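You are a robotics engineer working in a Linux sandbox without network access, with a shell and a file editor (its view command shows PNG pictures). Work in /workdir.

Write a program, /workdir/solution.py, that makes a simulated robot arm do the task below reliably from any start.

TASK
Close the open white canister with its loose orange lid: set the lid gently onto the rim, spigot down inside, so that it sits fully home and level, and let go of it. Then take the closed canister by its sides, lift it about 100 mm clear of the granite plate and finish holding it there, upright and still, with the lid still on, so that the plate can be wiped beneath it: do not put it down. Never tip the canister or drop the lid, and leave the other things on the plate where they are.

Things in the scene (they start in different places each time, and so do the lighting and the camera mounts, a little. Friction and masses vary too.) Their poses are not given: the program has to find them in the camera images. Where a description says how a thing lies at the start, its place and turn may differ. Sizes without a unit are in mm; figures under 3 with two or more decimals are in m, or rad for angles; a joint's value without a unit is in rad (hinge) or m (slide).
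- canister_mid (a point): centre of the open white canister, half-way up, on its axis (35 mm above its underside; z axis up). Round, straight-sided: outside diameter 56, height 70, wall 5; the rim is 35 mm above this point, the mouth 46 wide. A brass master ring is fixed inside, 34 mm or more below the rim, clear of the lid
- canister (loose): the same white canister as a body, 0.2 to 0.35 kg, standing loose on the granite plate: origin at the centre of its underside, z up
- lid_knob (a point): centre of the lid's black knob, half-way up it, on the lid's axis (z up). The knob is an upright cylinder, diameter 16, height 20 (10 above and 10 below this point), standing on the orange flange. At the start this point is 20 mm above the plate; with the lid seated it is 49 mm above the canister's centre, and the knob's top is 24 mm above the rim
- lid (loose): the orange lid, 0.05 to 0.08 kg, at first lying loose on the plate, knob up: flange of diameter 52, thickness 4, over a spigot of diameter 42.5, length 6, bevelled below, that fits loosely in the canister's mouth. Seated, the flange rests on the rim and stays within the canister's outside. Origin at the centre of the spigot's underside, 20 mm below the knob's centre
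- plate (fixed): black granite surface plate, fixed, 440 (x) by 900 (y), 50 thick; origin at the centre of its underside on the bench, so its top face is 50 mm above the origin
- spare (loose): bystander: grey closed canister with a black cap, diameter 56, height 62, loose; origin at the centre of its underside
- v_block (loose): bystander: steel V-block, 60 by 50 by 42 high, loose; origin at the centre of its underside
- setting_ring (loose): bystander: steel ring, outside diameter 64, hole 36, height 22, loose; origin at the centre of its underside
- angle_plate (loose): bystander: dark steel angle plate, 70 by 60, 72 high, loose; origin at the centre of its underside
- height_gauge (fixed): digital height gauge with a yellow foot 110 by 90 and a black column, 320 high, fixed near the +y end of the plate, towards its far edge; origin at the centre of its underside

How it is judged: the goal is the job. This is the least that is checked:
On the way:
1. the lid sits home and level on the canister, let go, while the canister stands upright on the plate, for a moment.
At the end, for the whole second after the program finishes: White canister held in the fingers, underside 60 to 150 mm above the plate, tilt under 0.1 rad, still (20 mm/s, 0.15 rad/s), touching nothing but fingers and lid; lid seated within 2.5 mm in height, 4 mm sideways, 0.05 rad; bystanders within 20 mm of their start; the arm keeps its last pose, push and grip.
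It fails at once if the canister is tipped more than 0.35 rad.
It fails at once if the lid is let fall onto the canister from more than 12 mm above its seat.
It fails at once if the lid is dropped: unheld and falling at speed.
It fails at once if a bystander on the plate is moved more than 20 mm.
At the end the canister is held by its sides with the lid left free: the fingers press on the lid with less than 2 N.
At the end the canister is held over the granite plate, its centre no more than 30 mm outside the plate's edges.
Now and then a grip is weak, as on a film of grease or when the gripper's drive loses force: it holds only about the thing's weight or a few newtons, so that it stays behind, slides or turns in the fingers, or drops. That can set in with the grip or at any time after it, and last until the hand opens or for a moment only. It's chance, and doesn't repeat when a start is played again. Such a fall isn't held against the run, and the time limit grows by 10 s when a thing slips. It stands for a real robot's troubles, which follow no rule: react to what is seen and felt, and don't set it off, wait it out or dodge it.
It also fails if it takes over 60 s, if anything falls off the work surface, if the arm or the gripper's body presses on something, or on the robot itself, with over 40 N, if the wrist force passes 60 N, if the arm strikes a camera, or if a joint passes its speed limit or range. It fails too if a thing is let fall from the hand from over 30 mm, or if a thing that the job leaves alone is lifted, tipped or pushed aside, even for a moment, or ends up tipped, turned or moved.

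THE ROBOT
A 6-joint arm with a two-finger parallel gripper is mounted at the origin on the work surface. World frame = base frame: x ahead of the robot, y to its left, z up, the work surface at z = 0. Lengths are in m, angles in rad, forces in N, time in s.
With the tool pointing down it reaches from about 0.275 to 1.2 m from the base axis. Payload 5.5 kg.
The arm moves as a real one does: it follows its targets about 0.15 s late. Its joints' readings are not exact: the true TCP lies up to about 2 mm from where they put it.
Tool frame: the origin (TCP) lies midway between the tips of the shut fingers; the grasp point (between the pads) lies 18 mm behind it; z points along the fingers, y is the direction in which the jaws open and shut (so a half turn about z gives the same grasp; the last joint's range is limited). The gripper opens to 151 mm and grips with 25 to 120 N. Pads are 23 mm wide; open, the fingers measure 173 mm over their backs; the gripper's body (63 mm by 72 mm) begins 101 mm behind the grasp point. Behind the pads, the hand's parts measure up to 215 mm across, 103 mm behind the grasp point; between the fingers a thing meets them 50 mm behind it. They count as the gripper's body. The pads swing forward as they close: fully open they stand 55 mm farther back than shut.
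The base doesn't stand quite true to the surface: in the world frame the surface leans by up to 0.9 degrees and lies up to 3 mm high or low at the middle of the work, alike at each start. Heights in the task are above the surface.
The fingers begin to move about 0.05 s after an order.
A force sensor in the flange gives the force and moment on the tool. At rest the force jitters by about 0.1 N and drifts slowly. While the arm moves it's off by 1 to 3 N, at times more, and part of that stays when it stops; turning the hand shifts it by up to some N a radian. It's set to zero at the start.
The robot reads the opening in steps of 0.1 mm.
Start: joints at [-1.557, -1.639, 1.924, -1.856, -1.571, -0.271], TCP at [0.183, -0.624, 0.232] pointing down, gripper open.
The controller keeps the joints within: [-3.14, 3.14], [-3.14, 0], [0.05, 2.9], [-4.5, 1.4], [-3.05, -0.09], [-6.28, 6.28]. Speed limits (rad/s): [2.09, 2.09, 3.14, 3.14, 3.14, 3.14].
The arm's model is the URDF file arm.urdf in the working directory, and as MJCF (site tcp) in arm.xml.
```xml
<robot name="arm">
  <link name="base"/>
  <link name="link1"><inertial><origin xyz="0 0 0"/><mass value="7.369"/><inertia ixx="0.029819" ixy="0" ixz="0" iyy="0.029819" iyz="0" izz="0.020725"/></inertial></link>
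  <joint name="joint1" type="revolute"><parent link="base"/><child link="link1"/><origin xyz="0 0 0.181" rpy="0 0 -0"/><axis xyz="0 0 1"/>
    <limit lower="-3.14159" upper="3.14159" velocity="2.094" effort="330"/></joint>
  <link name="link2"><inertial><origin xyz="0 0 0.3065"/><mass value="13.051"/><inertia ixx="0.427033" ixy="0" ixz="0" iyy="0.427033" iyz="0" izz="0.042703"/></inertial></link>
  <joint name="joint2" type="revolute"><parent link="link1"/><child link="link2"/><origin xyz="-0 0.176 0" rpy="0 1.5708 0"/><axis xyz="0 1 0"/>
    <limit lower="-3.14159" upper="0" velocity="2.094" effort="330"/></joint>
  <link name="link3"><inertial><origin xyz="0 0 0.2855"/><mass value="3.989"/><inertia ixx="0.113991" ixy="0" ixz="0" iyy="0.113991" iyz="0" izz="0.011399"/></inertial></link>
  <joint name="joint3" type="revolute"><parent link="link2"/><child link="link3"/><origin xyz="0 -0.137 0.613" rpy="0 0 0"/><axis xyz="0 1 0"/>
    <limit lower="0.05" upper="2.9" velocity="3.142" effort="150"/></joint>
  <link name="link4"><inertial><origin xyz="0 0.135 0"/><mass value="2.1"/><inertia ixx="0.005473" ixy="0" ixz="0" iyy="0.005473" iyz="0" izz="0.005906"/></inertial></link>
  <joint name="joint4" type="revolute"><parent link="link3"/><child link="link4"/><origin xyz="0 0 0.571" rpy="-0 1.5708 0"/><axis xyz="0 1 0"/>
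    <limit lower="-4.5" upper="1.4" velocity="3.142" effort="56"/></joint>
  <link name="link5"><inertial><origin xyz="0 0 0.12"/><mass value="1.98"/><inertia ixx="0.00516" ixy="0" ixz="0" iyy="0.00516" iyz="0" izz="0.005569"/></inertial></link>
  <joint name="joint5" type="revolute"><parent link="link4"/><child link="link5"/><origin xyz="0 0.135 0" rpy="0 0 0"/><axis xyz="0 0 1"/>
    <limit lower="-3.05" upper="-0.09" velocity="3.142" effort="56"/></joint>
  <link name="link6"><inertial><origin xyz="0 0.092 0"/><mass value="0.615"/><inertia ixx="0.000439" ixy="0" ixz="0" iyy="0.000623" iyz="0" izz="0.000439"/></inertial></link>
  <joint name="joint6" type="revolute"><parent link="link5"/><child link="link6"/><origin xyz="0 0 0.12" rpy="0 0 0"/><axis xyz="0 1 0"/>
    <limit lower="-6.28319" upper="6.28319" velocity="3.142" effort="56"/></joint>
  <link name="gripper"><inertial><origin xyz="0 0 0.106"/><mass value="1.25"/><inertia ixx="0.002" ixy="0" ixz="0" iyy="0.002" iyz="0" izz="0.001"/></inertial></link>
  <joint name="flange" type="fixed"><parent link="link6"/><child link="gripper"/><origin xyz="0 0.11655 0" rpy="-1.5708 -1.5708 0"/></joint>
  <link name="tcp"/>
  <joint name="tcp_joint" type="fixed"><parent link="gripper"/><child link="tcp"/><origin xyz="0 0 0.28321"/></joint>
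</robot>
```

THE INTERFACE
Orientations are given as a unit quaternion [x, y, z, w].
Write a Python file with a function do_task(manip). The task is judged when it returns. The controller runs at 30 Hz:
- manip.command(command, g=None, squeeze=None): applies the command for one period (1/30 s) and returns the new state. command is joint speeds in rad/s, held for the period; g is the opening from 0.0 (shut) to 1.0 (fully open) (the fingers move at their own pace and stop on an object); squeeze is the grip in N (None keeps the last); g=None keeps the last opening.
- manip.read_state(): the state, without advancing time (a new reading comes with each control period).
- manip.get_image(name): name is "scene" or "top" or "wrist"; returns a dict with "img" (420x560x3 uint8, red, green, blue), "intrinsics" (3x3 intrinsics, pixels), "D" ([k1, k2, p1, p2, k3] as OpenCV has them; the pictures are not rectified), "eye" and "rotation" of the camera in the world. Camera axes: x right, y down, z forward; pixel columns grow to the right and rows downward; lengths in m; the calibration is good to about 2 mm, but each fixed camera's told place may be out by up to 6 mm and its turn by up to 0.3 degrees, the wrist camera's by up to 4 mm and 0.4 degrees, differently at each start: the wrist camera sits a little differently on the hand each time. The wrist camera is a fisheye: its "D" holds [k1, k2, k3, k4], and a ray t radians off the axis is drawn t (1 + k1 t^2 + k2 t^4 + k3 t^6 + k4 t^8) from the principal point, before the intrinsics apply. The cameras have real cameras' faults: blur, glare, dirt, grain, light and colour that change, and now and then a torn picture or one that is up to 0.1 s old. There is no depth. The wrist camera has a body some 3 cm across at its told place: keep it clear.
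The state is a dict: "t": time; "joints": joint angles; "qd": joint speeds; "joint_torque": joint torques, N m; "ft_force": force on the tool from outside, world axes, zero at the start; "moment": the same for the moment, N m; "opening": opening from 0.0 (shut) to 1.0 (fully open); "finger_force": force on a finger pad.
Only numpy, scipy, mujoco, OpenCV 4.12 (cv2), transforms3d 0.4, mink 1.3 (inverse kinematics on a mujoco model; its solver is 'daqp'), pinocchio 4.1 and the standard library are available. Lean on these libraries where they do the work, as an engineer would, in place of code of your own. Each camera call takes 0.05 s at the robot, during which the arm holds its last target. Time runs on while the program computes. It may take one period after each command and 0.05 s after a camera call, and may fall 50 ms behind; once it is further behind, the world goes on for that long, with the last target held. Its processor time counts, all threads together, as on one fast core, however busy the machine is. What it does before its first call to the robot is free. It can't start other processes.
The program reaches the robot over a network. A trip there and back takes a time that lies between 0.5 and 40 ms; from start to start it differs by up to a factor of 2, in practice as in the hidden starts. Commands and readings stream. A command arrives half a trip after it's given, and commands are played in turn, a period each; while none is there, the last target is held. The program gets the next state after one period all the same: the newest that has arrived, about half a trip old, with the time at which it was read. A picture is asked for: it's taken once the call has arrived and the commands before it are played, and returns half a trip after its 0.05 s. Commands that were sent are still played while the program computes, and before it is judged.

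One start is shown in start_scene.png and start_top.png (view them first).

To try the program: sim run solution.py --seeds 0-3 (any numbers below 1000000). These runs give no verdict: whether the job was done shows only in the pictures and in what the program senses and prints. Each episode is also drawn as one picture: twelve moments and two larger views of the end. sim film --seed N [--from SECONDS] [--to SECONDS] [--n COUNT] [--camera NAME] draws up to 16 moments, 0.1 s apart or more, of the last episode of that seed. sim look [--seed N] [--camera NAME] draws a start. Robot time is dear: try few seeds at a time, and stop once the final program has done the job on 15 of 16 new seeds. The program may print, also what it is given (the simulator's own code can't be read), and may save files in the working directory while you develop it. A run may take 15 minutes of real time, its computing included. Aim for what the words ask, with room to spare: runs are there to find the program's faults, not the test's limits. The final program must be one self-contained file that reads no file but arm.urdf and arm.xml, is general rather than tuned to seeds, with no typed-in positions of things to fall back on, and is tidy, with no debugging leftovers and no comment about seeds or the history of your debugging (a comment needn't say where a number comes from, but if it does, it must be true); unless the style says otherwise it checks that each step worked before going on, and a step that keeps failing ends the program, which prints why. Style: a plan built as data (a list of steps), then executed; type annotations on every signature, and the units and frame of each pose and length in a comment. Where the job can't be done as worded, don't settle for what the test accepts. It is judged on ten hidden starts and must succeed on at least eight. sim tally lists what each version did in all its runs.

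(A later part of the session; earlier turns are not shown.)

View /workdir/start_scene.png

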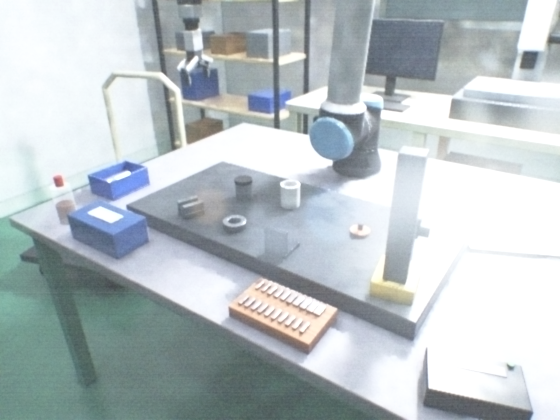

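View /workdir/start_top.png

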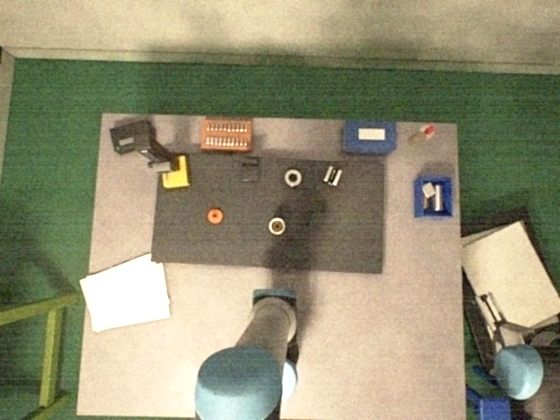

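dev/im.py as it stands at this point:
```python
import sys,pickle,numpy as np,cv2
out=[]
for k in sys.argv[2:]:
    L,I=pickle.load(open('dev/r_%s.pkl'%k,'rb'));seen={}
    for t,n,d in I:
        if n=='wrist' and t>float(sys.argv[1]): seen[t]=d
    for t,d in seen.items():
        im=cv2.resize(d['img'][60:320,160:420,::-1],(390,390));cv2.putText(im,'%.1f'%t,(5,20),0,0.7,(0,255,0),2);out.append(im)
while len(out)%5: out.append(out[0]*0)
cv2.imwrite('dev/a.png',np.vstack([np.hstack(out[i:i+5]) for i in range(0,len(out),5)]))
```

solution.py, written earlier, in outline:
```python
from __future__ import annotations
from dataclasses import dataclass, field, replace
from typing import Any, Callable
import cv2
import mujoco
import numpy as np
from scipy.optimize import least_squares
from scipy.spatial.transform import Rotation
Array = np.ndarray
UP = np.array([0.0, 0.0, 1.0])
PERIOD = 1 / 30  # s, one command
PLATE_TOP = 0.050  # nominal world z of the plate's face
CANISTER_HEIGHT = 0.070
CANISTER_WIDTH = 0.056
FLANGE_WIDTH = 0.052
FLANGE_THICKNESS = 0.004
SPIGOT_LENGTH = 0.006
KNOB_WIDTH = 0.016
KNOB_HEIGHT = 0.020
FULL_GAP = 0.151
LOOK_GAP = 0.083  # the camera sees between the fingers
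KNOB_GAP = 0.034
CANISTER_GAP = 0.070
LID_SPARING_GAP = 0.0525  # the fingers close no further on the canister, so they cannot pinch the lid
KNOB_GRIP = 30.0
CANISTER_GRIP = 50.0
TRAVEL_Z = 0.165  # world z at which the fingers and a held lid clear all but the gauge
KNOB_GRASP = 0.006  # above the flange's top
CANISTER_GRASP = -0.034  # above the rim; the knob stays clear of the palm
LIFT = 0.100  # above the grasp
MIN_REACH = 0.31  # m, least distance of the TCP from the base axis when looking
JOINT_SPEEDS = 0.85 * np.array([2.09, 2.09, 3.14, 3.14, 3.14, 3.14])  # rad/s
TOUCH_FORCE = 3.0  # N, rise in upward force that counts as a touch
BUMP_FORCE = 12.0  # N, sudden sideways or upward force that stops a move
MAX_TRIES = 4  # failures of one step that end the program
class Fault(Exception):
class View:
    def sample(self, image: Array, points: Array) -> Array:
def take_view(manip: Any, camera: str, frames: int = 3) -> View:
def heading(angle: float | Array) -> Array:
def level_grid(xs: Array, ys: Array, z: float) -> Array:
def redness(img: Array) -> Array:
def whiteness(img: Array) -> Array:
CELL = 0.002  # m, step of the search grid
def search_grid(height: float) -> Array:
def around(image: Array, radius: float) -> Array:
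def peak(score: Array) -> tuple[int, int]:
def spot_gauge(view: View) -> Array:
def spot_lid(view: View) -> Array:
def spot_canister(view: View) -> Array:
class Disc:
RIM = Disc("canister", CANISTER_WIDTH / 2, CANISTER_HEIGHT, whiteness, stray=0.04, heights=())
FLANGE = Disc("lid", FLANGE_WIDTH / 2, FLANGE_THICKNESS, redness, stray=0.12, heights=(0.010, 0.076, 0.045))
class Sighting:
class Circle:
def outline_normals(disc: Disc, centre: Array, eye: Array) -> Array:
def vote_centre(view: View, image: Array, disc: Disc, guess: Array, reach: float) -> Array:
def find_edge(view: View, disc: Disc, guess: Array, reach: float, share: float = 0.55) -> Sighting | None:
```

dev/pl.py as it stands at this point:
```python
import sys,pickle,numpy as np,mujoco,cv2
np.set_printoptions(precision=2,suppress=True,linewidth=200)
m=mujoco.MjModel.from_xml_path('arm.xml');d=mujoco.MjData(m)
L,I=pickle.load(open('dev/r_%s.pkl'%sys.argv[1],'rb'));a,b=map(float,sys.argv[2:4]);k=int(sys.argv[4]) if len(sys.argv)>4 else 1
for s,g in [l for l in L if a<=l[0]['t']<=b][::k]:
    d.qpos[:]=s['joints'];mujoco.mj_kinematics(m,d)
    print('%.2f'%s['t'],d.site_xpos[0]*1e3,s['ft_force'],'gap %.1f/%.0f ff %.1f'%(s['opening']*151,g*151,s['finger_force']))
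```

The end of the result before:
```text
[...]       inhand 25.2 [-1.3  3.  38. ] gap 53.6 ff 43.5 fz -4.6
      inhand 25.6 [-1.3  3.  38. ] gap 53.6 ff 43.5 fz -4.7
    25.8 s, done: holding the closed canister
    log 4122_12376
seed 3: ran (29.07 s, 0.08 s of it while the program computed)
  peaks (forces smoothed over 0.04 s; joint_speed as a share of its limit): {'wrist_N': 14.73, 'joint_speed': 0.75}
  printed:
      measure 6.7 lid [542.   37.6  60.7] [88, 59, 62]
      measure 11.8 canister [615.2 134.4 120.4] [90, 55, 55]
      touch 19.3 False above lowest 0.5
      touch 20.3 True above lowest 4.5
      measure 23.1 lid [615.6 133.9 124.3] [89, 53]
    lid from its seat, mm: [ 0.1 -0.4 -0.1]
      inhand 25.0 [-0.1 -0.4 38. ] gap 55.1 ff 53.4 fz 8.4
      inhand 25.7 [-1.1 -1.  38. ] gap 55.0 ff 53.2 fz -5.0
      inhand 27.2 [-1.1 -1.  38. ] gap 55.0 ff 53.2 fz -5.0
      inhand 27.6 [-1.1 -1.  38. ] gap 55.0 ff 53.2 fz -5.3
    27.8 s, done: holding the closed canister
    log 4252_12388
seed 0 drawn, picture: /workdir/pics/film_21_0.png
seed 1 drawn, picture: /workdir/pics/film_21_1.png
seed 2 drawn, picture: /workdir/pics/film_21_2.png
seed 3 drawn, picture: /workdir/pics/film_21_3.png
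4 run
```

```bash
cd /workdir; python3 dev/im.py 19 4185_12116; python3 dev/pl.py 4185_12116 24.8 27.6 3;python3 dev/pl.py 4185_12116 43.8 45.3 3;  python3 dev/pl.py 4122_12376 22.3 23.3 2; python3 dev/pl.py 4252_12388 24.4 25.3 2
```

View /workdir/dev/a.png

```text
24.82 [578.92 -16.75 139.22] [-3.25  0.37 -1.04] gap 33.9/34 ff 0.0
24.93 [578.84 -16.72 134.07] [-3.45  0.47 -0.54] gap 33.9/34 ff 0.0
25.02 [578.74 -16.69 130.29] [-2.53 -0.45 -1.15] gap 33.9/34 ff 0.0
25.12 [578.74 -16.69 128.59] [-3.02 -0.06 -0.66] gap 33.9/34 ff 0.0
25.23 [578.79 -16.72 128.1 ] [-2.93  0.06 -0.75] gap 27.6/0 ff 0.0
25.32 [578.98 -16.78 128.19] [-3.62  0.34  5.52] gap 13.3/0 ff 29.5
25.43 [579.14 -16.82 128.33] [-4.27  0.79  4.27] gap 13.2/0 ff 30.6
25.52 [579.05 -16.79 128.39] [-2.68  0.22 -1.19] gap 13.2/0 ff 30.1
25.62 [578.43 -16.6  131.68] [-3.73 -0.29 -2.59] gap 15.1/0 ff 8.4
25.73 [578.94 -16.76 139.21] [-4.15  0.2   1.25] gap 15.3/0 ff 4.1
25.82 [579.04 -16.79 141.91] [-3.45  0.14  0.02] gap 15.1/0 ff 3.4
25.93 [578.94 -16.75 142.12] [-3.09  0.03  0.47] gap 14.6/0 ff 5.8
26.02 [578.92 -16.74 142.05] [-3.33  0.39  0.69] gap 14.6/0 ff 5.9
26.12 [578.91 -16.74 142.02] [-2.99  0.29  0.64] gap 14.6/0 ff 5.9
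26.23 [578.93 -16.74 142.  ] [-3.24  0.38  0.95] gap 14.6/0 ff 5.9
26.32 [578.93 -16.75 141.34] [-3.61  0.01  0.58] gap 14.6/0 ff 6.5
26.43 [578.93 -16.75 140.1 ] [-3.43 -0.52  0.63] gap 14.6/0 ff 7.5
26.52 [578.93 -16.74 138.67] [-3.42  0.46  0.69] gap 14.7/0 ff 7.8
26.62 [578.92 -16.74 137.17] [-3.57 -0.31  0.22] gap 15.1/0 ff 5.9
26.73 [578.91 -16.73 135.68] [-3.38 -0.25  0.32] gap 15.2/0 ff 5.9
26.82 [578.92 -16.73 134.18] [-3.4  -0.6   0.39] gap 15.2/0 ff 5.9
26.93 [578.91 -16.72 132.67] [-3.41  0.3   0.26] gap 15.3/0 ff 5.9
27.02 [578.92 -16.73 131.18] [-2.75  0.06  0.38] gap 15.3/0 ff 5.9
27.12 [578.92 -16.73 129.68] [-2.5   0.31 -0.17] gap 15.3/0 ff 5.9
27.23 [578.92 -16.72 128.18] [-2.8   0.82  0.28] gap 15.4/34 ff 5.9
27.32 [578.81 -16.72 126.98] [-2.22  0.65 -0.69] gap 27.1/34 ff 0.0
27.43 [578.81 -16.72 126.57] [-2.43  0.39 -0.47] gap 33.9/34 ff 0.0
27.52 [578.83 -16.72 126.48] [-2.53  0.37 -0.35] gap 33.9/34 ff 0.0
43.82 [578.74 -16.57 148.79] [-0.58  0.4   0.51] gap 70.0/70 ff 0.0
43.92 [578.71 -16.56 136.56] [-0.52 -0.11  0.44] gap 70.0/70 ff 0.0
44.02 [578.66 -16.55 122.94] [-1.82 -0.02  0.25] gap 70.0/70 ff 0.0
44.12 [578.54 -16.51 109.81] [-1.07  0.89  0.35] gap 70.0/70 ff 0.0
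44.22 [578.45 -16.48  99.27] [-0.68  0.47 -1.12] gap 70.0/70 ff 0.0
44.32 [578.29 -16.43  92.22] [-1.75  0.93 -1.11] gap 70.0/70 ff 0.0
44.42 [578.28 -16.43  88.96] [-2.15  0.54 -0.6 ] gap 70.0/70 ff 0.0
44.52 [578.37 -16.46  87.96] [-1.13  0.66 -0.53] gap 70.0/52 ff 0.0
44.62 [578.44 -16.48  87.71] [-1.49  0.35 -0.27] gap 58.3/52 ff 0.0
44.72 [578.95 -16.59  88.18] [-3.61  1.96  8.36] gap 54.2/52 ff 51.7
44.97 [578.87 -16.57  88.01] [-1.86  1.05  3.99] gap 53.6/52 ff 40.5
45.07 [578.87 -16.57  88.01] [-1.75  1.36  4.29] gap 53.6/52 ff 40.4
45.17 [578.86 -16.58  88.  ] [-1.91  1.21  4.1 ] gap 53.6/52 ff 40.4
45.27 [578.87 -16.58  87.98] [-2.04  1.25  4.37] gap 53.6/52 ff 40.5
22.31 [ 483.71 -160.54  104.53] [-0.33 -0.76 -0.86] gap 70.0/70 ff 0.0
22.38 [ 483.69 -160.53   97.71] [ 0.74 -1.99  0.08] gap 70.0/70 ff 0.0
22.44 [ 483.57 -160.43   92.46] [-1.58 -2.15 -1.01] gap 70.0/70 ff 0.0
22.51 [ 483.53 -160.41   89.11] [-0.72 -1.17 -0.87] gap 70.0/70 ff 0.0
22.57 [ 483.53 -160.41   87.23] [-0.21 -2.   -0.66] gap 70.0/70 ff 0.0
22.64 [ 483.57 -160.43   86.38] [-0.54 -1.57 -0.03] gap 70.0/70 ff 0.0
22.71 [ 483.62 -160.46   86.04] [-0.67 -1.32 -0.01] gap 68.5/52 ff 0.0
22.77 [ 483.65 -160.49   85.91] [-0.55 -1.73  0.02] gap 58.3/52 ff 0.0
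22.84 [ 484.06 -160.77   86.29] [-1.77 -0.13  5.22] gap 53.7/52 ff 43.0
22.91 [ 484.05 -160.75   86.26] [-2.02  0.01  6.67] gap 53.7/52 ff 43.2
23.12 [ 484.05 -160.75   86.27] [-2.06  0.15  7.29] gap 53.7/52 ff 43.2
23.19 [ 484.02 -160.73   86.33] [ 1.13 -1.46  0.65] gap 53.6/52 ff 43.2
23.26 [ 483.49 -160.36   86.92] [-0.9  -0.65 -5.5 ] gap 53.6/52 ff 43.5
24.40 [615.42 134.3   98.17] [-0.01 -1.33 -1.34] gap 70.0/70 ff 0.0
24.47 [615.31 134.31  92.98] [ 0.02 -1.83 -1.16] gap 70.0/70 ff 0.0
24.53 [615.27 134.31  89.6 ] [ 0.47 -1.59 -1.06] gap 70.0/70 ff 0.0
24.60 [615.28 134.3   87.78] [ 0.64 -1.39 -0.19] gap 70.0/70 ff 0.0
24.67 [615.35 134.31  86.97] [ 0.76 -1.41 -0.68] gap 70.0/70 ff 0.0
24.73 [615.4  134.3   86.64] [ 0.39 -1.41 -0.77] gap 68.5/52 ff 0.0
24.80 [615.45 134.3   86.52] [ 0.22 -1.42 -0.95] gap 58.3/52 ff 0.0
24.87 [615.93 134.35  87.04] [-2.87 -0.3   6.99] gap 55.1/52 ff 53.2
24.93 [615.93 134.35  87.02] [-2.82 -0.5   8.27] gap 55.1/52 ff 53.4
25.16 [615.93 134.35  87.03] [-3.04 -0.49  8.37] gap 55.1/52 ff 53.4
25.23 [615.91 134.35  87.09] [ 0.45 -0.36  1.96] gap 55.1/52 ff 53.0
25.29 [615.3  134.32  87.6 ] [ 0.72 -0.83 -6.12] gap 55.0/52 ff 53.2
```

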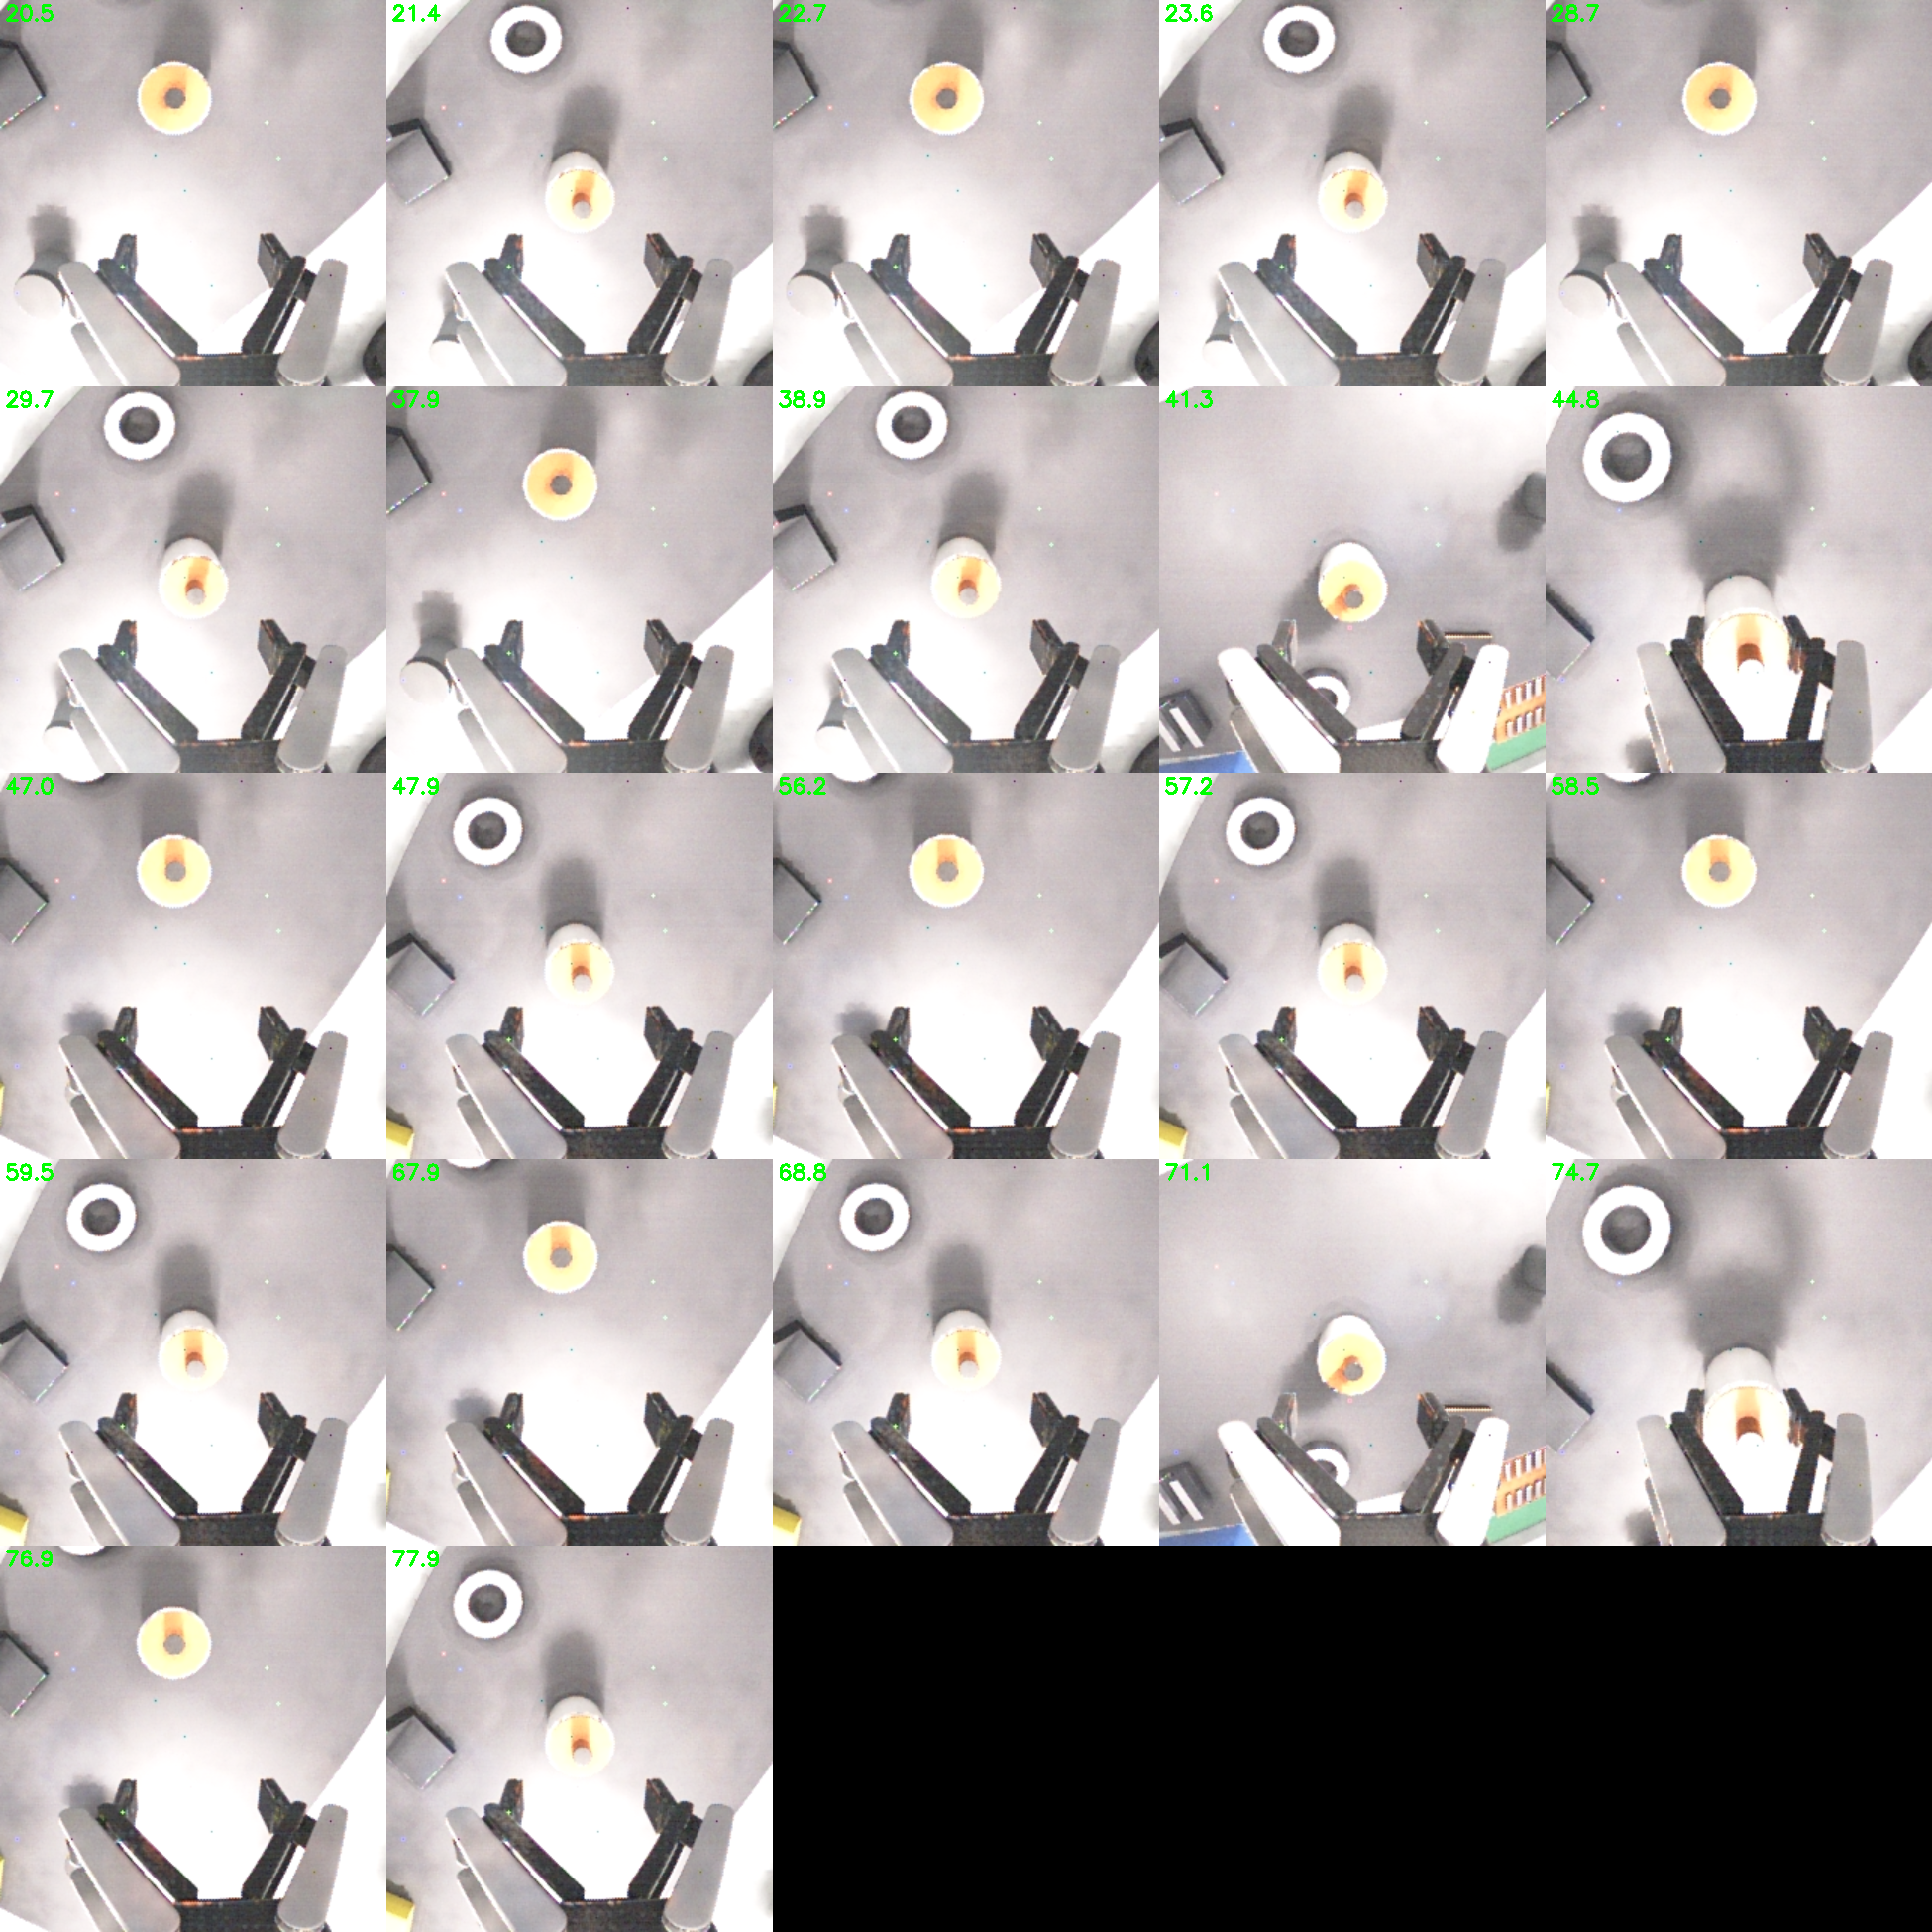

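```bash
cd /workdir; cat > dev/t4.py <<'E'
import sys;sys.path.insert(0,'.')
import solution as S
from solution import *
import pickle,glob
np.set_printoptions(precision=1,suppress=True,linewidth=200)
def views(k):
    L,I=pickle.load(open('dev/r_%s.pkl'%k,'rb'));G={}
    for t,n,d in I:
        if n=='wrist' and t>0:G.setdefault(t,[]).append(d)
    out=[]
    for t,ds in G.items():
        it=iter(ds)
        class M:
            def get_image(s,n):return next(it)
        out.append((t,take_view(M(),'wrist',len(ds))))
    return out
if __name__=='__main__':
  V=views('4185_12116');ims=[]
  for i in (0,1,2,6,7,14,15,16,17,18):
    t,v=V[i];c=np.array([.5598,-.2564,.065]) if i<3 else np.array([.5785,-.0165,.1255])
    sp=np.arange(-160,161)*.00025
    s=find_edge(v,FLANGE,c,0.04)
    im=v.sample(v.img,c+level_grid(sp,sp,0));r=np.repeat(np.clip(redness(im)*2,0,255)[...,None],3,-1)
    if s:
        d=s.rays@v.rot.T;p=v.eye+d*((c[2]-v.eye[2])/d[:,2:])
        for q in (p-c)/.00025+160: cv2.circle(r,(int(q[1]),int(q[0])),1,(255,0,0),-1)
    ims.append(np.vstack([im,r]))
  cv2.imwrite('dev/a.png',np.vstack([np.hstack(ims[:5]),np.hstack(ims[5:])])[...,::-1])
E
python3 dev/t4.py
```

View /workdir/dev/a.png

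```text
[ WARN:0@0.872] global loadsave.cpp:1063 imwrite_ Unsupported depth image for selected encoder is fallbacked to CV_8U.
```

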